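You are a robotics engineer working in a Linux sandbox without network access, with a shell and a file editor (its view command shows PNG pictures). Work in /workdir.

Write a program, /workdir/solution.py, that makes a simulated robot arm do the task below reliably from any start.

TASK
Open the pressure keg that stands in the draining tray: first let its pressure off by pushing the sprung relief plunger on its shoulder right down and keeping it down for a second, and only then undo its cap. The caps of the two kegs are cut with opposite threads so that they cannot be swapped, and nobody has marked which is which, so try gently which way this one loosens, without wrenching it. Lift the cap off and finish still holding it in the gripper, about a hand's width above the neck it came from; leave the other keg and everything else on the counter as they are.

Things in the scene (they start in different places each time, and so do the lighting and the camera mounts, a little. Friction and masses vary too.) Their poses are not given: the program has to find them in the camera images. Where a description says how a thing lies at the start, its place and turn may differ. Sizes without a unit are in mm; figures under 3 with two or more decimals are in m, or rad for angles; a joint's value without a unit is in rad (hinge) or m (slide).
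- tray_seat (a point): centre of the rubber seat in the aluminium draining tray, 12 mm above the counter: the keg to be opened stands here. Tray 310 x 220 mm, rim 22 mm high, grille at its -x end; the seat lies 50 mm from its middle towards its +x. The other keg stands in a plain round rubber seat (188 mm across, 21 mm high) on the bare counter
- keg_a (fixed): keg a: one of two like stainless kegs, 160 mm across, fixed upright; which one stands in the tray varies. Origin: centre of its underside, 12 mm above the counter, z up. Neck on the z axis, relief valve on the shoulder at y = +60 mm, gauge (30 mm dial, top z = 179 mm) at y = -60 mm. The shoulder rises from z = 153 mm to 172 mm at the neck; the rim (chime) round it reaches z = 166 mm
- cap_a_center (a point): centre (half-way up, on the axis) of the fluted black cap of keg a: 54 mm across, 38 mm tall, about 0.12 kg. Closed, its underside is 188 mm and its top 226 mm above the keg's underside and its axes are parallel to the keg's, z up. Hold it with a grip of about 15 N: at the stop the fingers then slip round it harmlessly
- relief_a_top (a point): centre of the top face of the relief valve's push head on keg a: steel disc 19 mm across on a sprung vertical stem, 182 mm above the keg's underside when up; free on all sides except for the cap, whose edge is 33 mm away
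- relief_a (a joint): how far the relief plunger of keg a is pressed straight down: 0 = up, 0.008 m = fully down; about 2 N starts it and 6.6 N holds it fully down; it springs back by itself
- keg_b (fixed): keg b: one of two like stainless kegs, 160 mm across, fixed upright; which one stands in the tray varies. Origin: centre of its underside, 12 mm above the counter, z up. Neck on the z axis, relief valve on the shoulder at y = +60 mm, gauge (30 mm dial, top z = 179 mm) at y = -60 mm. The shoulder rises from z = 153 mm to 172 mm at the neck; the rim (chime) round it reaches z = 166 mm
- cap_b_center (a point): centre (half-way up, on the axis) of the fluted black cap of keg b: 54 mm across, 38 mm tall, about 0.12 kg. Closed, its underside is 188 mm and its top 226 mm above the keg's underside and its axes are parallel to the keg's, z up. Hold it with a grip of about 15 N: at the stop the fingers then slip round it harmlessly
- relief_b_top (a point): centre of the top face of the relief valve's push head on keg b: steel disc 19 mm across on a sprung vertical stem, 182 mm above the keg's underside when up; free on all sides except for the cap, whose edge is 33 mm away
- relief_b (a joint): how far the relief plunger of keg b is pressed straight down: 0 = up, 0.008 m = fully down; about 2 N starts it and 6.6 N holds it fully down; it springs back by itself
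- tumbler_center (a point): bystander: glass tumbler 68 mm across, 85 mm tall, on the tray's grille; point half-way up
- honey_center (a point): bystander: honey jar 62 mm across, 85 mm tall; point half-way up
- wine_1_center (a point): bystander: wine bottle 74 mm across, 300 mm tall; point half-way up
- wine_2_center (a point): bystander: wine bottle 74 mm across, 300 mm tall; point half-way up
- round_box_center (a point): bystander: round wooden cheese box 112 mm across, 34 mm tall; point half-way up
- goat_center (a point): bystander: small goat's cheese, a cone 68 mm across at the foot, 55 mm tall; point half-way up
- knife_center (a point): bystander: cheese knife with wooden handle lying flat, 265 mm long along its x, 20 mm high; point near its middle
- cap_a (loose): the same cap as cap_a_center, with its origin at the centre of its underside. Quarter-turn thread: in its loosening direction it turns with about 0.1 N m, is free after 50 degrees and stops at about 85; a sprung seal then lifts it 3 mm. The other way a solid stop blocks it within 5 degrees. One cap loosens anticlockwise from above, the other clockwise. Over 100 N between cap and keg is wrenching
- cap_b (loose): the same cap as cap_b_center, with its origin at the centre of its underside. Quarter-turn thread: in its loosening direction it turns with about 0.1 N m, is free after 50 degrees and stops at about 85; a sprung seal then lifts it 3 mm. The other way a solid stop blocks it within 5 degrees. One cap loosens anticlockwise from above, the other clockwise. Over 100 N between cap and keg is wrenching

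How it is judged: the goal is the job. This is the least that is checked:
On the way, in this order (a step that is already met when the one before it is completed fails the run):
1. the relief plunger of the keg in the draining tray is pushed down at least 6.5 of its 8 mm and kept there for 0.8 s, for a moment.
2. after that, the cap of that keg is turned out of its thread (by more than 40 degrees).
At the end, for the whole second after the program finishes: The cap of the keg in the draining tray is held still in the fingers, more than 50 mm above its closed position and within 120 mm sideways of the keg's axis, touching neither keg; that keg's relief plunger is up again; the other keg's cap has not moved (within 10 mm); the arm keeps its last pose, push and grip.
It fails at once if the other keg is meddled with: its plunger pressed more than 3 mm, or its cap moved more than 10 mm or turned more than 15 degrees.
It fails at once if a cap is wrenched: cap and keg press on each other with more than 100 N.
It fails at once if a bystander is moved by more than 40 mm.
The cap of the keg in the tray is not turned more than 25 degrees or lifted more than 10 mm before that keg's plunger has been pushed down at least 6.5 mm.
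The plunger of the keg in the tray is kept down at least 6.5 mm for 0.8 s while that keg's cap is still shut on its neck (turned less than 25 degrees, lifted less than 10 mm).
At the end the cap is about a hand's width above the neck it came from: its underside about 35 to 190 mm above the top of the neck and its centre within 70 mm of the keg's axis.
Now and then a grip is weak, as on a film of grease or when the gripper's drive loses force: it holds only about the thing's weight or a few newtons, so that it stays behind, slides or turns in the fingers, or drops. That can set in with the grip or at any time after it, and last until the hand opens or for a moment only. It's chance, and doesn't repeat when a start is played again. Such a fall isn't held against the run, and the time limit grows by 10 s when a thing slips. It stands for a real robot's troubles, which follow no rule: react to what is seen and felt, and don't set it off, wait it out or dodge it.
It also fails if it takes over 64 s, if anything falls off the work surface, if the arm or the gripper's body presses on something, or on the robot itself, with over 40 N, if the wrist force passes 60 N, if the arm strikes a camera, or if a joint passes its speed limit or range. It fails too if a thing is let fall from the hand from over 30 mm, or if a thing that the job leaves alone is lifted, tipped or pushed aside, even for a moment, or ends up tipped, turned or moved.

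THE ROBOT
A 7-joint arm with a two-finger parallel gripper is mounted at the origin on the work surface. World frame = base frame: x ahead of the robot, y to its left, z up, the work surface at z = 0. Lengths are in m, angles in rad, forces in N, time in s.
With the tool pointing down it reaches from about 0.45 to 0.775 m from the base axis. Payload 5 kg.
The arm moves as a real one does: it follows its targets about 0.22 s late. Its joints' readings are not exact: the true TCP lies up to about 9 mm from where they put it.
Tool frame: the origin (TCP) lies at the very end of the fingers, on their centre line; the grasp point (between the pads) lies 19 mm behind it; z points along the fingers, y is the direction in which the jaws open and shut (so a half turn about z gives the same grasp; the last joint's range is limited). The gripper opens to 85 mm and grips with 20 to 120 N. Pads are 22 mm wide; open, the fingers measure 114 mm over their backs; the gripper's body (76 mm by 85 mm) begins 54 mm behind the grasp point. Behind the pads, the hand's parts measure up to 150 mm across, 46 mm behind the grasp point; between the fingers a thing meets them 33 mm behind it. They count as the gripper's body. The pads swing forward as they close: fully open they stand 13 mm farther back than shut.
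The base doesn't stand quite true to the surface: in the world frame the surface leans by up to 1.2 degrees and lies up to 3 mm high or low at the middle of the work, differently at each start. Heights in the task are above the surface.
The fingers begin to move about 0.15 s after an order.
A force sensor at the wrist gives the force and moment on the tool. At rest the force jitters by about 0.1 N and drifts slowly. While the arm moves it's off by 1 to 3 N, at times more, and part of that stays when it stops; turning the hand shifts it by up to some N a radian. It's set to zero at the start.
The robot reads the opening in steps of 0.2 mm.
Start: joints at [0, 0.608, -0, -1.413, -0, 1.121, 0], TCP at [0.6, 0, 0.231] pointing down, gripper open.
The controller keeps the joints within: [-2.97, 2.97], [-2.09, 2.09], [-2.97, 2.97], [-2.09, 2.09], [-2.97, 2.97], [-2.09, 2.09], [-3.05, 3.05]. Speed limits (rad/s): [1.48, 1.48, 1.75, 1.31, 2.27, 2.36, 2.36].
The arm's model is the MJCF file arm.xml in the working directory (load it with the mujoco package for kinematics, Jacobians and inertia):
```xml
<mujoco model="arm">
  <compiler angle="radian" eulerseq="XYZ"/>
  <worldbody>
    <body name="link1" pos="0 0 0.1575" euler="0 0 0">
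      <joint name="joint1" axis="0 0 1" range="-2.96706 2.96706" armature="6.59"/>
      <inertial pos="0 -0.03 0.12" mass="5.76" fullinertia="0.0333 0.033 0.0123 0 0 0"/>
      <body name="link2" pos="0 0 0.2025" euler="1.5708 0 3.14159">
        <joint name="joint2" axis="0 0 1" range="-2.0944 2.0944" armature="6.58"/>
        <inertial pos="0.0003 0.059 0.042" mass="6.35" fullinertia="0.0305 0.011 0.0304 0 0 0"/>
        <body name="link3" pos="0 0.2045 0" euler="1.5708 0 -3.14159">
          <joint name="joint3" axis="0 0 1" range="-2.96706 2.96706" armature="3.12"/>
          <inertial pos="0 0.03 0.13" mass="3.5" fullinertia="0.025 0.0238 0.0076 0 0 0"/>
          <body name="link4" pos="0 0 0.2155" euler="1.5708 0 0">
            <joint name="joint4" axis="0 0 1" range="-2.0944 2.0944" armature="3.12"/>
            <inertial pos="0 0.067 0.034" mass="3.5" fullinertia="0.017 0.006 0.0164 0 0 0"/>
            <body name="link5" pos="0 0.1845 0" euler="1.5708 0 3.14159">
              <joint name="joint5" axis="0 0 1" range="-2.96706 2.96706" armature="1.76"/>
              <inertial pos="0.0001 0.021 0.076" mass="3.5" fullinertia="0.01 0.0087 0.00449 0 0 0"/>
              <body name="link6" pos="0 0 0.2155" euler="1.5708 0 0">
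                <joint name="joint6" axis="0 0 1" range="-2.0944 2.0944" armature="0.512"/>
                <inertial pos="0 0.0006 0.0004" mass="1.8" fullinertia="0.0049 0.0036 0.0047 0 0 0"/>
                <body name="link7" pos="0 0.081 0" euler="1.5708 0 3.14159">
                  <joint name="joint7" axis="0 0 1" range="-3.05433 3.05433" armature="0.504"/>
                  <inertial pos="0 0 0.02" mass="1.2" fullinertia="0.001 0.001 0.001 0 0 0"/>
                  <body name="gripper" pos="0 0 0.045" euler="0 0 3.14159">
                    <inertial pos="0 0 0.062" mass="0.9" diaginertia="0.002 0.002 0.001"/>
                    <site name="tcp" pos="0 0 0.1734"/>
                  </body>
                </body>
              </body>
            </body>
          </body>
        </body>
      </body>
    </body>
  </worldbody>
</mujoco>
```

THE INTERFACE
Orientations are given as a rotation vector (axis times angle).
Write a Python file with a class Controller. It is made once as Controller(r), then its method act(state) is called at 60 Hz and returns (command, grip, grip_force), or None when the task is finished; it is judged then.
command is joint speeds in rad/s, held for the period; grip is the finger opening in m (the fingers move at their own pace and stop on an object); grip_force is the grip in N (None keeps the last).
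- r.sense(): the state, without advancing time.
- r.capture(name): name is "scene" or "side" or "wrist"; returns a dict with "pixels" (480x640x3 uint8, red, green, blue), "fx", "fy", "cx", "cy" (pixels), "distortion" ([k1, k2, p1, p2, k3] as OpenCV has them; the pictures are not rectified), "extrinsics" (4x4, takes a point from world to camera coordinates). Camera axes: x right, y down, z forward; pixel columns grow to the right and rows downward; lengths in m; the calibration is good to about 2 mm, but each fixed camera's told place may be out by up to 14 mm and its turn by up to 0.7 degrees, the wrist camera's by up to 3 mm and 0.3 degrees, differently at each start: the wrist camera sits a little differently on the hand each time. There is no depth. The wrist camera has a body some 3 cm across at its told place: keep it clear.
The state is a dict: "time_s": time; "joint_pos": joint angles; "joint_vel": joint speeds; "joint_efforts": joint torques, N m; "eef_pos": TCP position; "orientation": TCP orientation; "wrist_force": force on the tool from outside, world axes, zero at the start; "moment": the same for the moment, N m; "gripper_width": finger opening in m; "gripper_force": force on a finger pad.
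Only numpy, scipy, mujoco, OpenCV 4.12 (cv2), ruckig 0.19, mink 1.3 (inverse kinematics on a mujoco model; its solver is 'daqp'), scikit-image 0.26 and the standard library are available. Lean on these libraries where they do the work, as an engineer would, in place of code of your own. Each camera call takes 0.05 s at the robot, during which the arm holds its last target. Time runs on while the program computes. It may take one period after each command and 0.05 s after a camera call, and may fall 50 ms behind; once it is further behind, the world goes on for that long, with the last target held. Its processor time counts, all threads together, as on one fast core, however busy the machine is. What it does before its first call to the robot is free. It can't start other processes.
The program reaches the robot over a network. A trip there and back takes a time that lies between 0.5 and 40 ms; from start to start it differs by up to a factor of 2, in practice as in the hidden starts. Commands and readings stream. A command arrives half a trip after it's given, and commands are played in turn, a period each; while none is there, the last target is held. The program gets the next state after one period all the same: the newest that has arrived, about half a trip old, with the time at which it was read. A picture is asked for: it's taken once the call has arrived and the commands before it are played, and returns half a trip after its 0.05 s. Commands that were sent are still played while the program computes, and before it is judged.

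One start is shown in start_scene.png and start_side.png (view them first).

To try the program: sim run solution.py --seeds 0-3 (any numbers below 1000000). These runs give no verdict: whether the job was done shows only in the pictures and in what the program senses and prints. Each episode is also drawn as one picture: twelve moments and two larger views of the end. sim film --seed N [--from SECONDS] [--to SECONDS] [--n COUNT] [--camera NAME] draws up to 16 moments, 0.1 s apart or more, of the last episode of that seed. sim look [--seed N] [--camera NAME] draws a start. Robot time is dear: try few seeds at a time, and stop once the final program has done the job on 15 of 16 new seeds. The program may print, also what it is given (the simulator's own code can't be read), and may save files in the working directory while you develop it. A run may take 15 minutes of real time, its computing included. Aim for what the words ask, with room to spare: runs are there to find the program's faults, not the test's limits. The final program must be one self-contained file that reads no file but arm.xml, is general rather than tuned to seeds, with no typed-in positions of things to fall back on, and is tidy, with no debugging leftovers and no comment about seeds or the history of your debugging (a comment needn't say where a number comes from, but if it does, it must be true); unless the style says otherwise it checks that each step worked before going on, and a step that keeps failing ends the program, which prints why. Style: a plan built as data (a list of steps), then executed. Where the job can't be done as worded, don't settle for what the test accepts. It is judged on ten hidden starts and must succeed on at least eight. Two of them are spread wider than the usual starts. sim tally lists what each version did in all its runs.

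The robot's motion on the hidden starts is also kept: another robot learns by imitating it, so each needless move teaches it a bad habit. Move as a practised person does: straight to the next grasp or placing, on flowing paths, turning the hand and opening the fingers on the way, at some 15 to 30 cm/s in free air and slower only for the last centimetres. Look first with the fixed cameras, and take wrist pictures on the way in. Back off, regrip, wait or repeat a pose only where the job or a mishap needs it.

View /workdir/start_scene.png

View /workdir/start_side.png

```bash
cd /workdir; ls -la; sim --help; nproc; python -V
```

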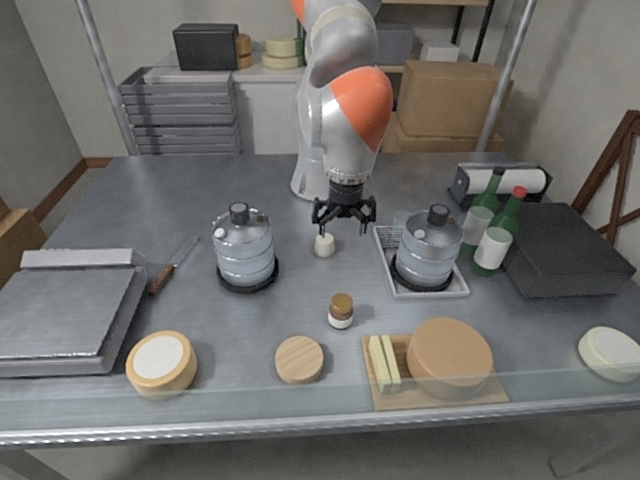

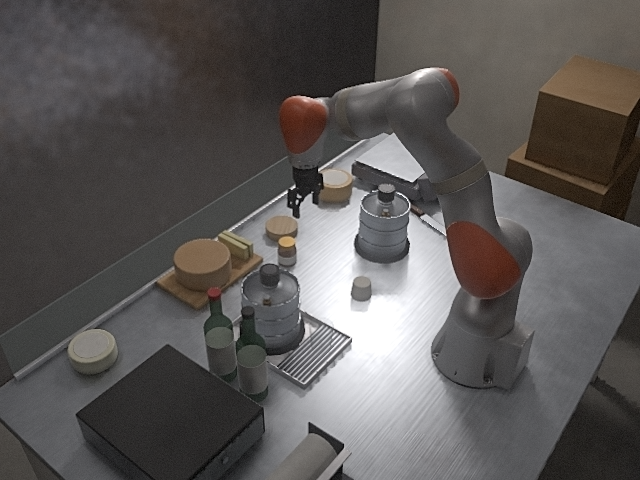

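```text
total 856
drwxr-xr-x  3 agent agent   4096 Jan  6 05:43 .
drwxr-xr-x 23 root  root    4096 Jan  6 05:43 ..
-rw-r--r--  1 agent agent   2247 Jan  1  1970 arm.xml
drwxr-xr-x  2 agent agent   4096 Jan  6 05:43 pics
-rw-r--r--  1 agent agent 424155 Jan  1  1970 start_scene.png
-rw-r--r--  1 agent agent 432680 Jan  1  1970 start_side.png
usage: sim [-h] {run,look,film,tally} ...

positional arguments:
  {run,look,film,tally}

options:
  -h, --help            show this help message and exit
4
Python 3.13.15
```

```bash
cd /workdir; for c in run look film tally; do sim $c --help; done; sim look --seed 1; sim look --seed 1 --camera wrist; ls pics
```

```text
usage: sim run [-h] [--seeds SEEDS] [--film] program

positional arguments:
  program

options:
  -h, --help     show this help message and exit
  --seeds SEEDS
  --film
usage: sim look [-h] [--seed SEED] [--camera CAMERA]

options:
  -h, --help       show this help message and exit
  --seed SEED
  --camera CAMERA
usage: sim film [-h] [--seed SEED] [--from START] [--to STOP] [--n N]
                [--camera CAMERA]

options:
  -h, --help       show this help message and exit
  --seed SEED
  --from START
  --to STOP
  --n N
  --camera CAMERA
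usage: sim tally [-h] [program]

positional arguments:
  program

options:
  -h, --help  show this help message and exit
picture: /workdir/pics/look_1.png
picture: /workdir/pics/look_2.png
look_1.png
look_2.png
```

View /workdir/pics/look_1.png

View /workdir/pics/look_2.png

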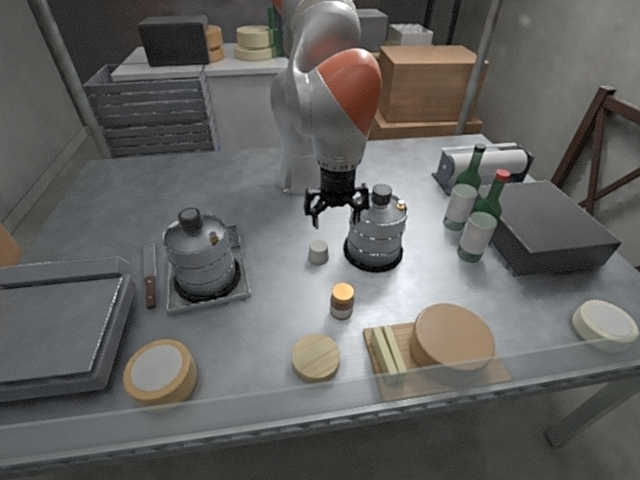

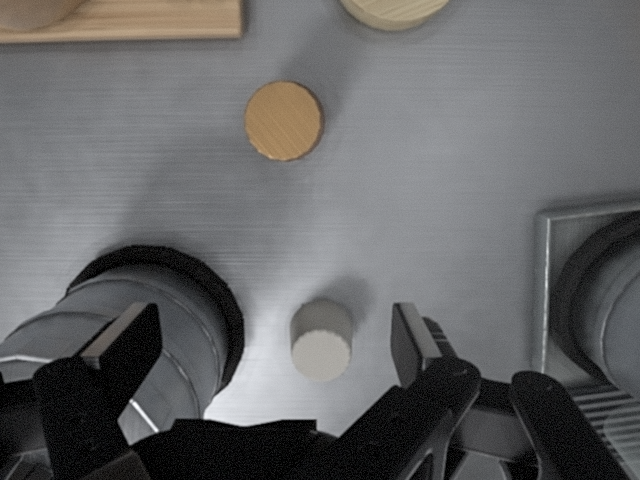

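```bash
cd /workdir; mkdir -p data; cat > grab.py <<'E'
import pickle, numpy as np, time, os
class Controller:
    def __init__(s, r):
        d={n:r.capture(n) for n in ("scene","side","wrist")}
        d['state']=r.sense()
        h=int(d['scene']['pixels'].sum())
        pickle.dump(d,open(f'data/s_{h}.pkl','wb'))
        print('ID',h)
        np.set_printoptions(precision=4,suppress=True)
        s.d=d
    def act(s,st): return None
E
time sim run grab.py --seeds 0-15; ls data
```

```text
seed 0: ran (1.45 s)
  peaks (forces smoothed over 0.04 s; joint_speed as a share of its limit): {'wrist_N': 0.02, 'joint_speed': 0.0}
  printed:
    ID 91567599
seed 1: ran (1.45 s)
  peaks (forces smoothed over 0.04 s; joint_speed as a share of its limit): {'wrist_N': 0.03, 'joint_speed': 0.0}
  printed:
    ID 90822065
seed 2: ran (1.45 s)
  peaks (forces smoothed over 0.04 s; joint_speed as a share of its limit): {'wrist_N': 0.03, 'joint_speed': 0.0}
  printed:
    ID 96283249
seed 3: ran (1.45 s)
  peaks (forces smoothed over 0.04 s; joint_speed as a share of its limit): {'wrist_N': 0.03, 'joint_speed': 0.0}
  printed:
    ID 102089317
seed 4: ran (1.45 s)
  peaks (forces smoothed over 0.04 s; joint_speed as a share of its limit): {'wrist_N': 0.02, 'joint_speed': 0.0}
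  printed:
    ID 91291389
seed 5: ran (1.45 s)
  peaks (forces smoothed over 0.04 s; joint_speed as a share of its limit): {'wrist_N': 0.02, 'joint_speed': 0.0}
  printed:
    ID 93597729
seed 6: ran (1.45 s)
  peaks (forces smoothed over 0.04 s; joint_speed as a share of its limit): {'wrist_N': 0.02, 'joint_speed': 0.0}
  printed:
    ID 89927705
seed 7: ran (1.45 s)
  peaks (forces smoothed over 0.04 s; joint_speed as a share of its limit): {'wrist_N': 0.02, 'joint_speed': 0.0}
  printed:
    ID 99431088
seed 8: ran (1.45 s)
  peaks (forces smoothed over 0.04 s; joint_speed as a share of its limit): {'wrist_N': 0.03, 'joint_speed': 0.0}
  printed:
    ID 94178311
seed 9: ran (1.45 s)
  peaks (forces smoothed over 0.04 s; joint_speed as a share of its limit): {'wrist_N': 0.02, 'joint_speed': 0.0}
  printed:
    ID 100302421
seed 10: ran (1.45 s)
  peaks (forces smoothed over 0.04 s; joint_speed as a share of its limit): {'wrist_N': 0.02, 'joint_speed': 0.0}
  printed:
    ID 93005923
seed 11: ran (1.45 s)
  peaks (forces smoothed over 0.04 s; joint_speed as a share of its limit): {'wrist_N': 0.02, 'joint_speed': 0.0}
  printed:
    ID 94073438
seed 12: ran (1.45 s)
  peaks (forces smoothed over 0.04 s; joint_speed as a share of its limit): {'wrist_N': 0.04, 'joint_speed': 0.0}
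  printed:
    ID 99328408
seed 13: ran (1.45 s)
  peaks (forces smoothed over 0.04 s; joint_speed as a share of its limit): {'wrist_N': 0.02, 'joint_speed': 0.0}
  printed:
    ID 94276366
seed 14: ran (1.45 s)
  peaks (forces smoothed over 0.04 s; joint_speed as a share of its limit): {'wrist_N': 0.03, 'joint_speed': 0.0}
  printed:
    ID 99628095
seed 15: ran (1.45 s)
  peaks (forces smoothed over 0.04 s; joint_speed as a share of its limit): {'wrist_N': 0.02, 'joint_speed': 0.0}
  printed:
    ID 97050044
16 run
s_100302421.pkl
s_102089317.pkl
s_89927705.pkl
s_90822065.pkl
s_91291389.pkl
s_91567599.pkl
s_93005923.pkl
s_93597729.pkl
s_94073438.pkl
s_94178311.pkl
s_94276366.pkl
s_96283249.pkl
s_97050044.pkl
s_99328408.pkl
s_99431088.pkl
s_99628095.pkl

real	0m20.819s
user	0m0.030s
sys	0m0.000s
```

```bash
cd /workdir; i=0; for h in 91567599 90822065 96283249 102089317 91291389 93597729 89927705 99431088 94178311 100302421 93005923 94073438 99328408 94276366 99628095 97050044; do mv data/s_$h.pkl data/seed$i.pkl; i=$((i+1)); done
cat > v.py <<'E'
import pickle,numpy as np,cv2
np.set_printoptions(precision=4,suppress=True)
D=[pickle.load(open(f'data/seed{i}.pkl','rb')) for i in range(16)]
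for d in D[:3]:
    for n in ("scene","side","wrist"):
        c=d[n]; print(n,{k:v for k,v in c.items() if k not in('pixels','extrinsics')}); print(np.linalg.inv(c['extrinsics']))
    print(d['state'])
for n,(y0,y1,x0,x1) in (("scene",(130,370,100,580)),("side",(130,430,100,500))):
    ims=[d[n]['pixels'][y0:y1,x0:x1,::-1] for d in D]
    cv2.imwrite(f'pics/m_{n}.png',np.vstack([np.hstack(ims[i*4:i*4+4]) for i in range(4)]))
E
python v.py
```

View /workdir/pics/m_scene.png

View /workdir/pics/m_side.png

```text
scene {'fx': 341.3715134063643, 'fy': 341.3715134063643, 'cx': 315.6289932889931, 'cy': 238.7551958951619, 'distortion': array([-0.0248,  0.    ,  0.    ,  0.    ,  0.    ])}
[[ 0.1113  0.6831 -0.7218  1.1979]
 [ 0.9936 -0.0611  0.0954 -0.1354]
 [ 0.0211 -0.7278 -0.6855  0.7944]
 [ 0.      0.      0.      1.    ]]
side {'fx': 651.5476979992819, 'fy': 651.5476979992819, 'cx': 326.8450893502182, 'cy': 229.25190564853983, 'distortion': array([-0.1123,  0.    ,  0.    ,  0.    ,  0.    ])}
[[-0.8031 -0.3731  0.4645 -0.4043]
 [-0.5957  0.4884 -0.6376  1.2327]
 [ 0.011  -0.7888 -0.6145  1.3725]
 [ 0.      0.      0.      1.    ]]
wrist {'fx': 389.5444367861673, 'fy': 389.5444367861673, 'cx': 317.7370857092046, 'cy': 235.08954464980195, 'distortion': array([-0.0392,  0.    ,  0.    ,  0.    ,  0.    ])}
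[[-0.0008 -0.9609 -0.277   0.6705]
 [-1.      0.0004  0.0014 -0.0142]
 [-0.0012  0.277  -0.9609  0.3735]
 [ 0.      0.      0.      1.    ]]
{'time_s': 0.15, 'joint_pos': array([-0.    ,  0.6078,  0.    , -1.4132, -0.    ,  1.1206,  0.    ]), 'joint_vel': array([ 0.0005,  0.0034,  0.0015, -0.002 ,  0.0012,  0.0002,  0.0029]), 'joint_efforts': array([ -0.6497, -58.3238,  -0.7813,  23.7328,  -0.6464,   0.0382,
         0.0004]), 'eef_pos': array([0.6   , 0.    , 0.2313]), 'orientation': array([-3.1416, -0.    ,  0.    ]), 'wrist_force': array([-0.0023,  0.0558, -0.0509]), 'moment': array([-0.0018, -0.0032,  0.004 ]), 'gripper_force': 0.0, 'gripper_width': 0.08531000000000001}
scene {'fx': 341.3715134063643, 'fy': 341.3715134063643, 'cx': 315.6289932889931, 'cy': 238.7551958951619, 'distortion': array([-0.0248,  0.    ,  0.    ,  0.    ,  0.    ])}
[[ 0.1495  0.6498 -0.7453  1.2161]
 [ 0.9887 -0.0924  0.1177 -0.1449]
 [ 0.0076 -0.7545 -0.6563  0.7356]
 [ 0.      0.      0.      1.    ]]
side {'fx': 651.5476979992819, 'fy': 651.5476979992819, 'cx': 326.8450893502182, 'cy': 229.25190564853983, 'distortion': array([-0.1123,  0.    ,  0.    ,  0.    ,  0.    ])}
[[-0.821  -0.3497  0.4513 -0.3822]
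 [-0.5709  0.5029 -0.649   1.2629]
 [ 0.     -0.7905 -0.6125  1.3843]
 [ 0.      0.      0.      1.    ]]
wrist {'fx': 389.5444367861673, 'fy': 389.5444367861673, 'cx': 317.7370857092046, 'cy': 235.08954464980195, 'distortion': array([-0.0392,  0.    ,  0.    ,  0.    ,  0.    ])}
[[-0.0008 -0.9609 -0.277   0.6705]
 [-1.      0.0004  0.0014 -0.0142]
 [-0.0012  0.277  -0.9609  0.3735]
 [ 0.      0.      0.      1.    ]]
{'time_s': 0.15, 'joint_pos': array([ 0.    ,  0.6078,  0.    , -1.4132, -0.    ,  1.1206,  0.    ]), 'joint_vel': array([-0.0006, -0.0015,  0.0003,  0.0011, -0.002 , -0.001 ,  0.001 ]), 'joint_efforts': array([  0.0684, -57.7657,  -0.4287,  23.9768,  -0.623 ,  -0.0144,
        -0.0002]), 'eef_pos': array([0.6   , 0.    , 0.2313]), 'orientation': array([ 3.1416,  0.    , -0.0001]), 'wrist_force': array([ 0.0493,  0.0032, -0.0191]), 'moment': array([0.0077, 0.0001, 0.009 ]), 'gripper_force': 0.0, 'gripper_width': 0.08531000000000001}
scene {'fx': 341.3715134063643, 'fy': 341.3715134063643, 'cx': 315.6289932889931, 'cy': 238.7551958951619, 'distortion': array([-0.0248,  0.    ,  0.    ,  0.    ,  0.    ])}
[[ 0.0984  0.6817 -0.725   1.2116]
 [ 0.9951 -0.0646  0.0744 -0.1247]
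 [ 0.0039 -0.7287 -0.6848  0.7716]
 [ 0.      0.      0.      1.    ]]
side {'fx': 651.5476979992819, 'fy': 651.5476979992819, 'cx': 326.8450893502182, 'cy': 229.25190564853983, 'distortion': array([-0.1123,  0.    ,  0.    ,  0.    ,  0.    ])}
[[-0.8058 -0.3534  0.4752 -0.4114]
 [-0.592   0.4992 -0.6327  1.2508]
 [-0.0136 -0.7912 -0.6114  1.408 ]
 [ 0.      0.      0.      1.    ]]
wrist {'fx': 389.5444367861673, 'fy': 389.5444367861673, 'cx': 317.7370857092046, 'cy': 235.08954464980195, 'distortion': array([-0.0392,  0.    ,  0.    ,  0.    ,  0.    ])}
[[-0.0008 -0.9609 -0.277   0.6705]
 [-1.      0.0004  0.0014 -0.0142]
 [-0.0012  0.277  -0.9609  0.3735]
 [ 0.      0.      0.      1.    ]]
{'time_s': 0.15, 'joint_pos': array([ 0.    ,  0.6078,  0.    , -1.4132, -0.    ,  1.1206, -0.    ]), 'joint_vel': array([-0.0019,  0.0005, -0.0002, -0.0019,  0.0022, -0.0003, -0.0025]), 'joint_efforts': array([ -0.8008, -58.4498,  -0.8621,  23.6746,  -0.659 ,   0.0439,
        -0.0041]), 'eef_pos': array([0.6   , 0.    , 0.2313]), 'orientation': array([-3.1416, -0.0001,  0.    ]), 'wrist_force': array([-0.0461, -0.0087,  0.025 ]), 'moment': array([-0.0124,  0.0056,  0.0101]), 'gripper_force': 0.0, 'gripper_width': 0.08531000000000001}
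```

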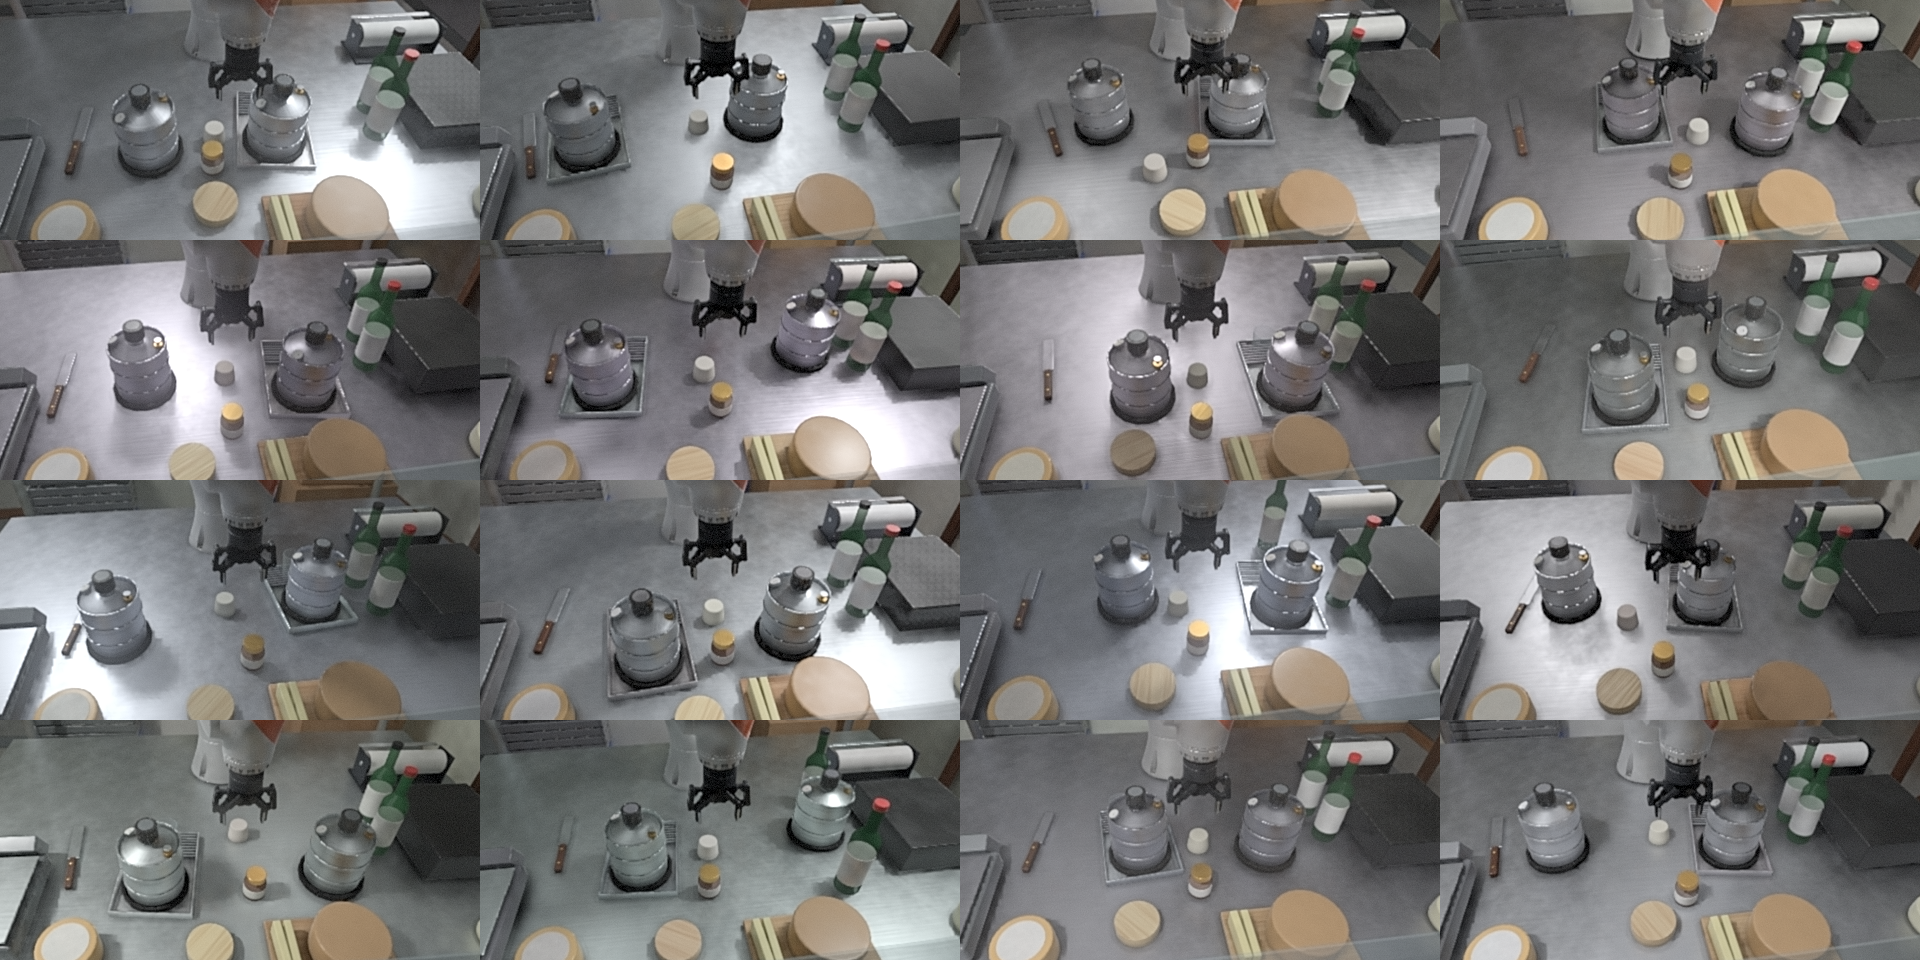

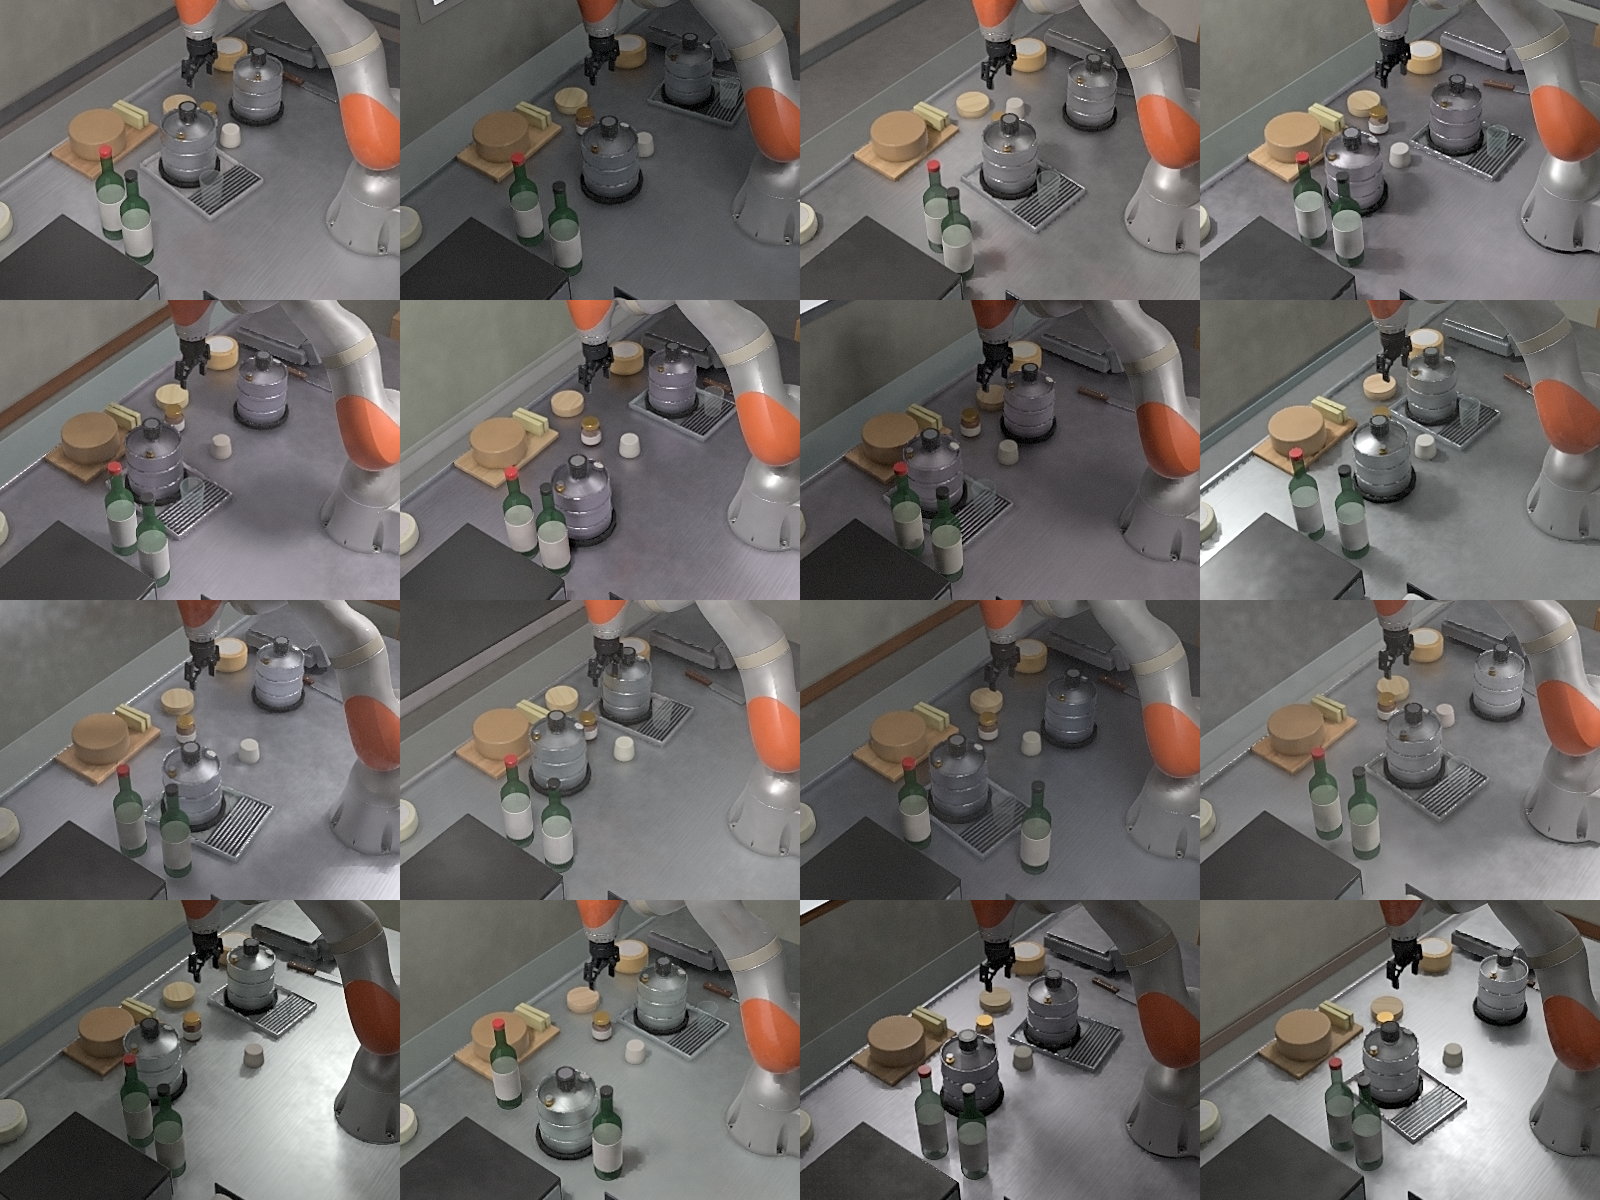

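```bash
cd /workdir; cat > v2.py <<'E'
import pickle,numpy as np,cv2
D=[pickle.load(open(f'data/seed{i}.pkl','rb')) for i in range(16)]
def proj(c,P):
    E=c['extrinsics'];q=P@E[:3,:3].T+E[:3,3];u=q[...,:2]/q[...,2:];r2=(u*u).sum(-1,keepdims=True)
    return u*(1+c['distortion'][0]*r2)*c['fx']+[c['cx'],c['cy']]
def rect(c,z):
    X,Y=np.meshgrid(np.arange(.25,.9,.002),np.arange(-.48,.48,.002),indexing='ij')
    uv=proj(c,np.stack([X,Y,0*X+z],-1)).astype('f4')
    return cv2.remap(c['pixels'][...,::-1],uv,None,cv2.INTER_CUBIC)
cv2.imwrite('pics/a.png',np.vstack([np.hstack([rect(D[i][n],z) for z in(.02,.2) for n in('scene','side')]) for i in (0,1,6,10)]))
cv2.imwrite('pics/b.png',np.vstack([np.hstack([cv2.resize(D[i]['scene']['pixels'][170:330,180:480,::-1],None,fx=3,fy=3,interpolation=cv2.INTER_CUBIC),cv2.resize(D[i]['side']['pixels'][160:400,200:460,::-1],None,fx=2,fy=2,interpolation=cv2.INTER_CUBIC)]) for i in (0,6)]))
E
python v2.py
```

View /workdir/pics/a.png

View /workdir/pics/b.png

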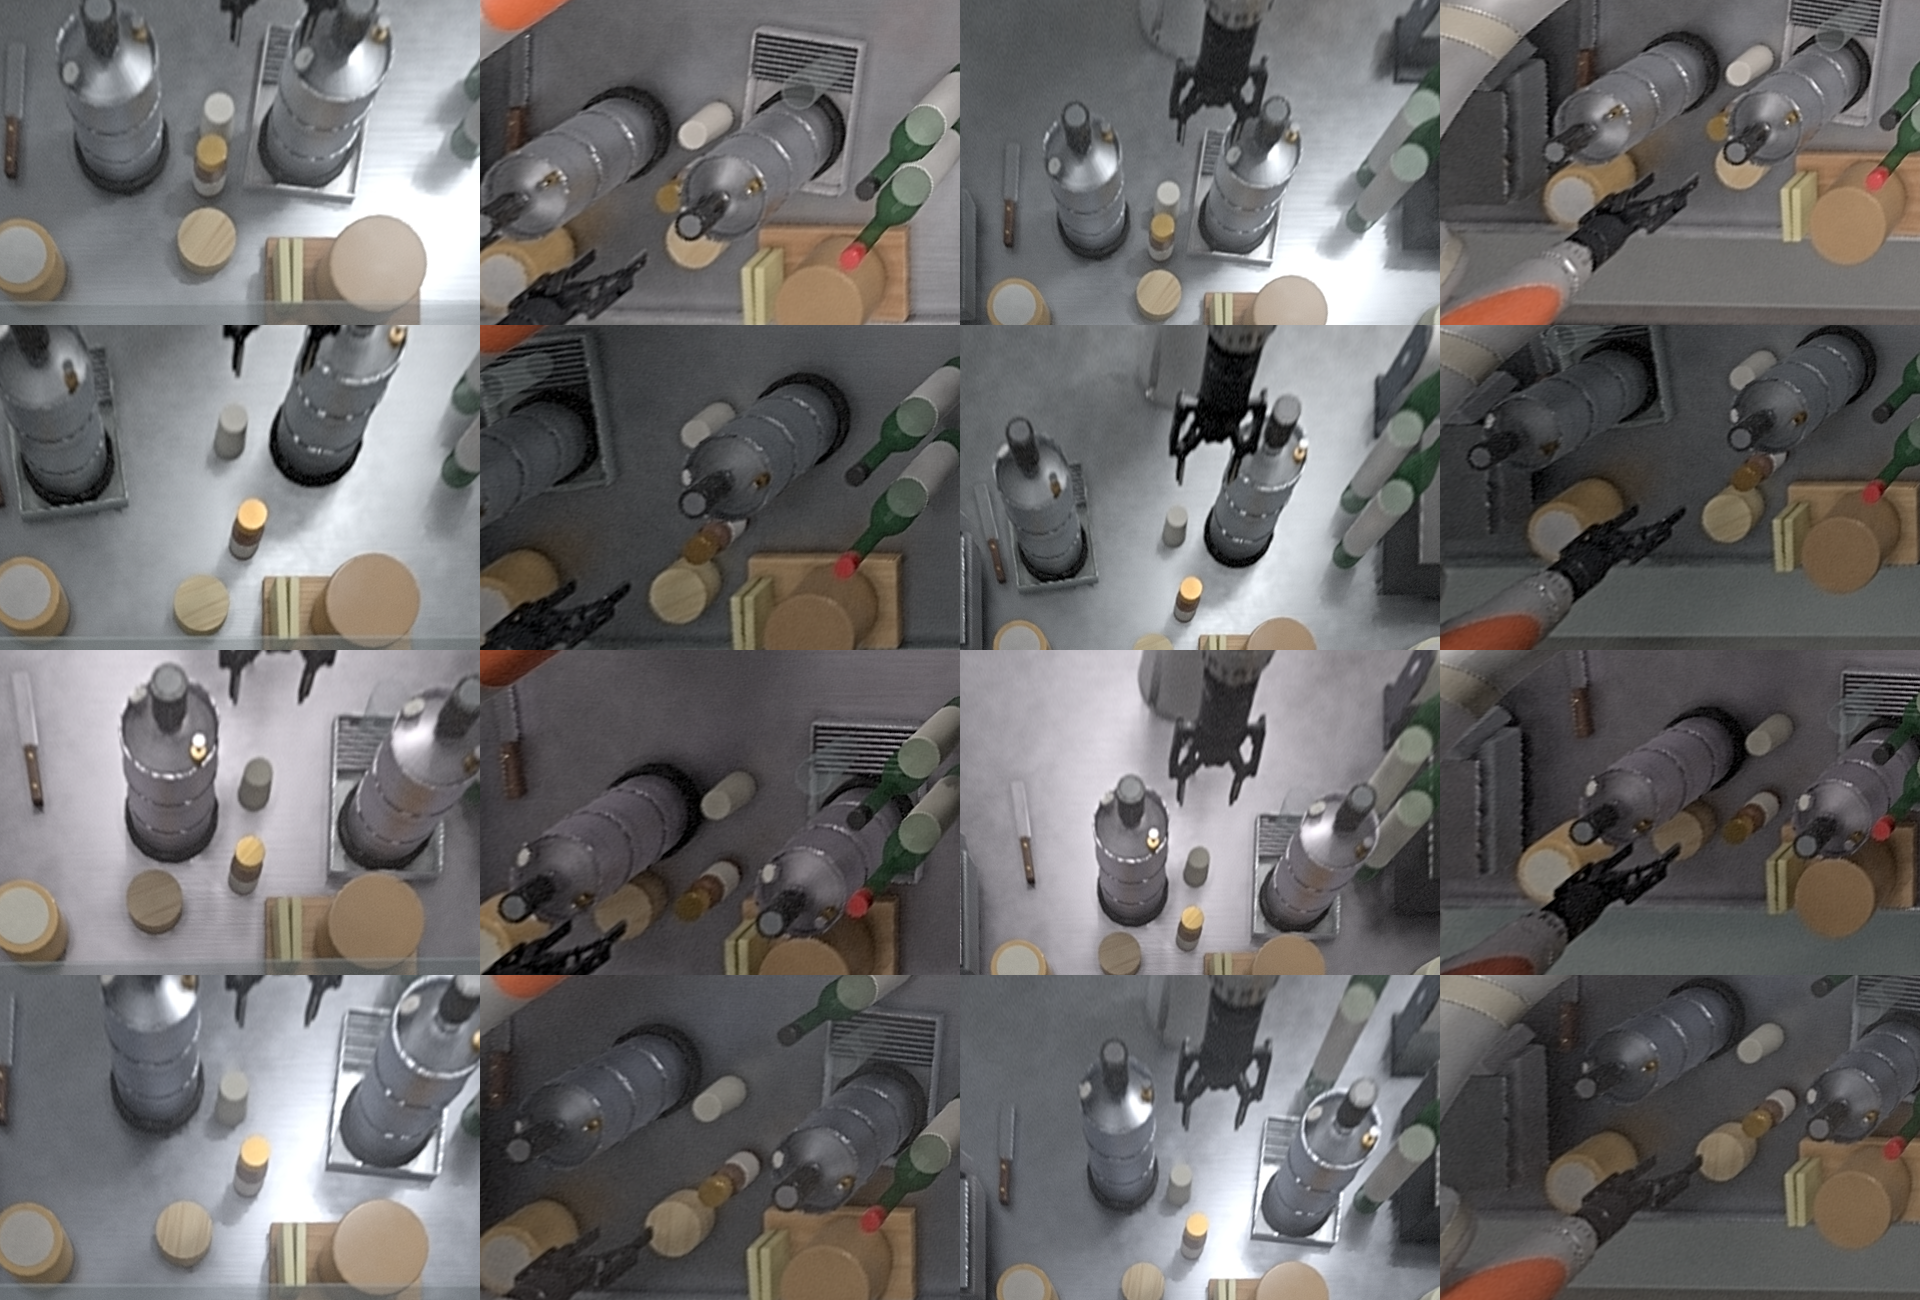

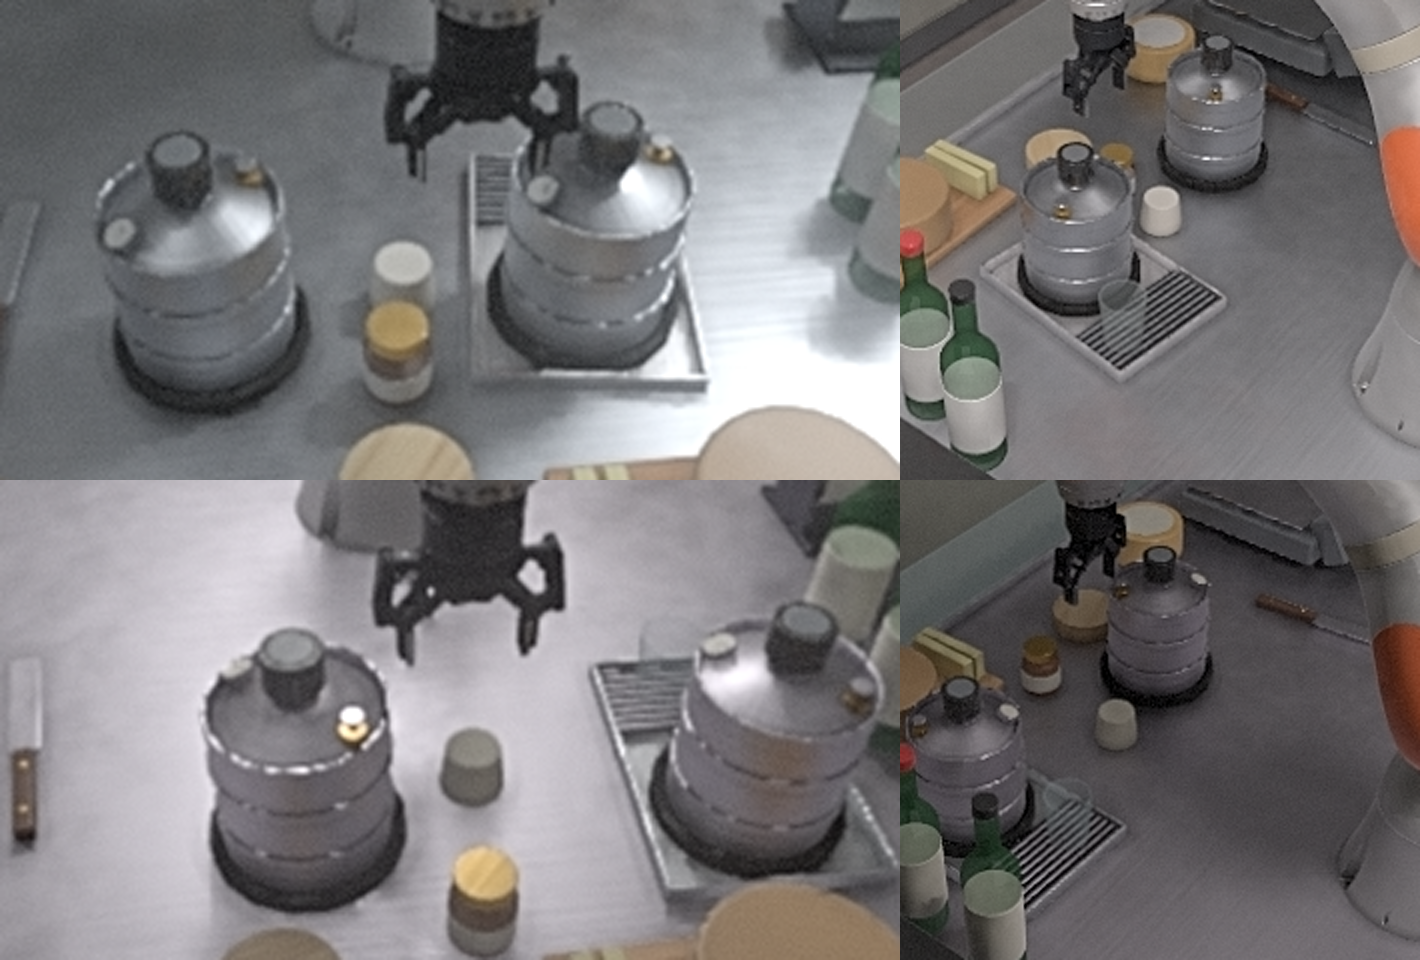

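```bash
cd /workdir; cat > per.py <<'E'
import numpy as np, cv2
cv2.setNumThreads(1)
class Picture:
    def __init__(s, shot):
        s.rgb=shot['pixels']; s.E=np.array(shot['extrinsics']); s.dist=np.array(shot['distortion'],float)
        s.f=np.array([shot['fx'],shot['fy']]); s.c=np.array([shot['cx'],shot['cy']])
        s.eye=-s.E[:3,:3].T@s.E[:3,3]
        s.K=np.array([[s.f[0],0,s.c[0]],[0,s.f[1],s.c[1]],[0,0,1]])
        s.grey=np.log(cv2.cvtColor(s.rgb,cv2.COLOR_RGB2GRAY).astype('f4')+12)
    def plan(s,img,corner,shape,step,z):
        # rows +x, cols +y
        G=np.array([[0,step,corner[0]],[step,0,corner[1]],[0,0,z],[0,0,1]])
        H=s.E[:3]@G
        mx,my=cv2.initUndistortRectifyMap(s.K,s.dist,np.linalg.inv(H),np.eye(3),(shape[1],shape[0]),cv2.CV_32FC1)
        return cv2.remap(img,mx,my,cv2.INTER_LINEAR,borderMode=cv2.BORDER_REPLICATE)
def edges(img,soft=0.05):
    gx=cv2.Sobel(img,cv2.CV_32F,0,1,scale=1/8); gy=cv2.Sobel(img,cv2.CV_32F,1,0,scale=1/8)
    w=1/(gx*gx+gy*gy+soft**2)
    return (gx*gx-gy*gy)*w,2*gx*gy*w
def ring(r,step,width,facing=None):
    n=int((r+2*width)/step)+1
    X,Y=np.mgrid[-n:n+1,-n:n+1]*step
    a=np.arctan2(Y,X); w=np.exp(-.5*((np.hypot(X,Y)-r)/width)**2)
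    if facing is not None: w=w*(np.cos(a-facing)>-0.1)
    return (w/w.sum()).astype('f4'),a.astype('f4')
def corr(img,k): return cv2.filter2D(img,-1,k,borderType=cv2.BORDER_CONSTANT)
def ring_score(img,r,step,width,facing=None,soft=.03):
    c,s=edges(img,soft); w,a=ring(r,step,width,facing)
    return corr(c,w*np.cos(2*a))+corr(s,w*np.sin(2*a))
E
cat > t1.py <<'E'
from per import *
import pickle,time
D=[pickle.load(open(f'data/seed{i}.pkl','rb')) for i in range(16)]
step=.003; corner=np.array([.25,-.55]); shape=(230,367)
def kegmap(p):
    f=np.arctan2(p.eye[1],p.eye[0]-.6)
    S=[]
    for z,r,w,half in((.021,.094,.004,1),(.178,.079,.003,0),(.238,.023,.003,0)):
        S.append(ring_score(p.plan(p.grey,corner,shape,step,z),r,step,w,f if half else None))
    return S
rows=[];prof={}
for i,d in enumerate(D):
    row=[]
    for n in('scene','side'):
        p=Picture(d[n]);t=time.time();S=kegmap(p);T=sum(S)/3
        out=[];U=T.copy()
        for k in range(3):
            a,b=np.unravel_index(U.argmax(),shape);xy=corner+step*np.array([a,b]);out.append((xy.round(3).tolist(),round(float(U[a,b]),2),[round(float(s[a,b]),2) for s in S]));cv2.circle(U,(int(b),int(a)),40,-1,-1)
            if k<2:
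                f=np.arctan2(p.eye[1]-xy[1],p.eye[0]-xy[0])
                for z in np.arange(0.01,.19,.003):
                    im=p.plan(p.grey,xy-.1,(101,101),.002,z);c,s=edges(im,.03);w,aa=ring(.081,.002,.002,f);m=(101-len(w))//2
                    prof.setdefault((n,round(z,3)),[]).append((c[m:-m,m:-m]*w*np.cos(2*aa)+s[m:-m,m:-m]*w*np.sin(2*aa)).sum())
        print(i,n,out)
for z in np.arange(0.01,.19,.003): print(round(z,3),[round(float(np.median(prof[n,round(z,3)])),2) for n in('scene','side')],end='; ')
E
python t1.py
```

```text
0 scene [([0.529, -0.241], 0.51, [0.52, 0.36, 0.65]), ([0.523, 0.134], 0.46, [0.46, 0.38, 0.55]), ([0.673, -0.07], 0.33, [0.09, 0.2, 0.7])]
0 side [([0.52, -0.202], 0.45, [0.51, 0.43, 0.42]), ([0.526, 0.146], 0.45, [0.43, 0.23, 0.7]), ([0.406, -0.025], 0.23, [0.13, 0.42, 0.12])]
1 scene [([0.517, -0.346], 0.57, [0.63, 0.38, 0.7]), ([0.478, 0.149], 0.56, [0.8, 0.32, 0.57]), ([0.808, -0.031], 0.22, [0.14, -0.02, 0.53])]
1 side [([0.442, 0.158], 0.46, [0.5, 0.31, 0.56]), ([0.487, -0.352], 0.42, [0.29, 0.24, 0.72]), ([0.34, 0.299], 0.22, [0.07, 0.47, 0.11])]
2 scene [([0.454, -0.271], 0.49, [0.69, 0.21, 0.59]), ([0.466, 0.134], 0.4, [0.58, 0.13, 0.5]), ([0.751, -0.031], 0.35, [0.35, 0.08, 0.6])]
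2 side [([0.49, 0.14], 0.57, [0.54, 0.43, 0.73]), ([0.454, -0.256], 0.48, [0.47, 0.38, 0.6]), ([0.391, 0.209], 0.21, [0.27, -0.02, 0.38])]
3 scene [([0.466, -0.127], 0.53, [0.65, 0.29, 0.66]), ([0.55, 0.257], 0.53, [0.62, 0.31, 0.64]), ([0.628, -0.121], 0.19, [0.01, 0.39, 0.17])]
3 side [([0.46, -0.142], 0.54, [0.59, 0.42, 0.6]), ([0.55, 0.251], 0.5, [0.39, 0.49, 0.62]), ([0.4, 0.224], 0.24, [-0.07, 0.03, 0.76])]
4 scene [([0.484, -0.244], 0.58, [0.56, 0.49, 0.68]), ([0.556, 0.227], 0.45, [0.56, 0.39, 0.4]), ([0.7, 0.158], 0.2, [-0.03, 0.48, 0.14])]
4 side [([0.49, -0.217], 0.46, [0.56, 0.39, 0.45]), ([0.562, 0.242], 0.4, [0.33, 0.24, 0.63]), ([0.733, 0.317], 0.22, [0.11, 0.61, -0.08])]
5 scene [([0.532, -0.322], 0.56, [0.61, 0.38, 0.68]), ([0.427, 0.305], 0.53, [0.36, 0.5, 0.73]), ([0.784, 0.266], 0.27, [0.78, -0.02, 0.04])]
5 side [([0.523, -0.289], 0.45, [0.55, 0.33, 0.48]), ([0.442, 0.305], 0.42, [0.21, 0.33, 0.72]), ([0.376, 0.161], 0.22, [-0.08, 0.03, 0.7])]
6 scene [([0.577, -0.139], 0.62, [0.75, 0.47, 0.62]), ([0.592, 0.29], 0.56, [0.6, 0.49, 0.59]), ([0.793, 0.269], 0.26, [0.55, 0.0, 0.22])]
6 side [([0.586, -0.154], 0.49, [0.54, 0.22, 0.73]), ([0.61, 0.281], 0.4, [0.22, 0.28, 0.7]), ([0.505, 0.356], 0.2, [0.29, 0.08, 0.23])]
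7 scene [([0.484, 0.215], 0.54, [0.55, 0.42, 0.65]), ([0.574, -0.151], 0.49, [0.66, 0.35, 0.46]), ([0.865, 0.191], 0.2, [-0.05, 0.5, 0.16])]
7 side [([0.511, 0.215], 0.48, [0.48, 0.45, 0.53]), ([0.589, -0.139], 0.48, [0.48, 0.34, 0.62]), ([0.358, 0.209], 0.32, [0.15, 0.07, 0.74])]
8 scene [([0.556, -0.343], 0.56, [0.7, 0.43, 0.56]), ([0.475, 0.242], 0.53, [0.55, 0.39, 0.64]), ([0.367, -0.403], 0.22, [0.61, 0.03, 0.02])]
8 side [([0.439, 0.23], 0.48, [0.36, 0.4, 0.69]), ([0.52, -0.37], 0.44, [0.45, 0.37, 0.5]), ([0.826, 0.206], 0.21, [0.51, 0.01, 0.1])]
9 scene [([0.601, 0.221], 0.59, [0.65, 0.49, 0.62]), ([0.637, -0.169], 0.58, [0.6, 0.4, 0.73]), ([0.685, -0.01], 0.27, [0.03, 0.18, 0.61])]
9 side [([0.622, -0.115], 0.49, [0.61, 0.26, 0.6]), ([0.58, 0.266], 0.49, [0.54, 0.21, 0.71]), ([0.37, 0.236], 0.24, [0.0, 0.03, 0.68])]
10 scene [([0.538, 0.293], 0.6, [0.66, 0.58, 0.57]), ([0.466, -0.169], 0.51, [0.53, 0.41, 0.59]), ([0.358, 0.41], 0.3, [0.52, 0.1, 0.28])]
10 side [([0.529, 0.305], 0.45, [0.34, 0.39, 0.61]), ([0.448, -0.145], 0.38, [0.35, 0.25, 0.55]), ([0.415, 0.431], 0.25, [0.17, 0.4, 0.19])]
11 scene [([0.412, -0.31], 0.61, [0.74, 0.57, 0.53]), ([0.46, 0.092], 0.38, [0.69, 0.14, 0.31]), ([0.715, -0.127], 0.23, [0.26, -0.07, 0.5])]
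11 side [([0.478, 0.113], 0.47, [0.44, 0.25, 0.71]), ([0.436, -0.295], 0.4, [0.44, 0.26, 0.5]), ([0.373, 0.257], 0.2, [0.07, 0.37, 0.16])]
12 scene [([0.601, -0.229], 0.56, [0.63, 0.38, 0.68]), ([0.604, 0.269], 0.52, [0.53, 0.32, 0.7]), ([0.616, -0.013], 0.22, [0.11, 0.07, 0.49])]
12 side [([0.61, -0.223], 0.46, [0.35, 0.5, 0.54]), ([0.598, 0.29], 0.42, [0.22, 0.33, 0.7]), ([0.691, 0.095], 0.23, [0.23, 0.34, 0.14])]
13 scene [([0.427, 0.371], 0.55, [0.48, 0.44, 0.73]), ([0.52, -0.211], 0.48, [0.69, 0.21, 0.52]), ([0.787, 0.266], 0.29, [0.68, -0.01, 0.19])]
13 side [([0.502, -0.208], 0.51, [0.54, 0.36, 0.63]), ([0.418, 0.368], 0.49, [0.36, 0.42, 0.7]), ([0.34, 0.173], 0.24, [0.08, -0.0, 0.64])]
14 scene [([0.499, -0.139], 0.46, [0.64, 0.27, 0.48]), ([0.52, 0.242], 0.45, [0.48, 0.33, 0.54]), ([0.667, -0.001], 0.22, [0.01, 0.09, 0.57])]
14 side [([0.529, 0.245], 0.54, [0.44, 0.52, 0.65]), ([0.511, -0.142], 0.51, [0.46, 0.58, 0.47]), ([0.76, 0.302], 0.28, [0.17, 0.77, -0.1])]
15 scene [([0.502, 0.194], 0.56, [0.68, 0.3, 0.69]), ([0.463, -0.316], 0.54, [0.69, 0.29, 0.65]), ([0.583, -0.304], 0.21, [0.03, 0.2, 0.4])]
15 side [([0.418, -0.298], 0.51, [0.54, 0.49, 0.48]), ([0.481, 0.209], 0.48, [0.42, 0.46, 0.57]), ([0.733, 0.302], 0.24, [0.07, 0.74, -0.1])]
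0.01 [0.36, 0.3]; 0.013 [0.34, 0.31]; 0.016 [0.33, 0.34]; 0.019 [0.36, 0.42]; 0.022 [0.44, 0.52]; 0.025 [0.61, 0.57]; 0.028 [0.65, 0.52]; 0.031 [0.66, 0.48]; 0.034 [0.62, 0.48]; 0.037 [0.59, 0.45]; 0.04 [0.58, 0.45]; 0.043 [0.54, 0.35]; 0.046 [0.47, 0.3]; 0.049 [0.44, 0.27]; 0.052 [0.4, 0.27]; 0.055 [0.41, 0.31]; 0.058 [0.41, 0.35]; 0.061 [0.41, 0.36]; 0.064 [0.4, 0.34]; 0.067 [0.34, 0.33]; 0.07 [0.35, 0.33]; 0.073 [0.36, 0.33]; 0.076 [0.35, 0.28]; 0.079 [0.35, 0.21]; 0.082 [0.28, 0.16]; 0.085 [0.21, 0.15]; 0.088 [0.17, 0.14]; 0.091 [0.15, 0.13]; 0.094 [0.15, 0.14]; 0.097 [0.16, 0.14]; 0.1 [0.16, 0.15]; 0.103 [0.16, 0.17]; 0.106 [0.18, 0.19]; 0.109 [0.2, 0.21]; 0.112 [0.21, 0.25]; 0.115 [0.24, 0.27]; 0.118 [0.3, 0.31]; 0.121 [0.35, 0.35]; 0.124 [0.36, 0.36]; 0.127 [0.37, 0.36]; 0.13 [0.4, 0.36]; 0.133 [0.38, 0.33]; 0.136 [0.39, 0.29]; 0.139 [0.33, 0.22]; 0.142 [0.27, 0.17]; 0.145 [0.21, 0.14]; 0.148 [0.17, 0.14]; 0.151 [0.17, 0.14]; 0.154 [0.17, 0.15]; 0.157 [0.18, 0.16]; 0.16 [0.17, 0.16]; 0.163 [0.18, 0.16]; 0.166 [0.18, 0.17]; 0.169 [0.17, 0.2]; 0.172 [0.19, 0.24]; 0.175 [0.29, 0.32]; 0.178 [0.38, 0.35]; 0.181 [0.4, 0.37]; 0.184 [0.34, 0.33]; 0.187 [0.29, 0.28];
```

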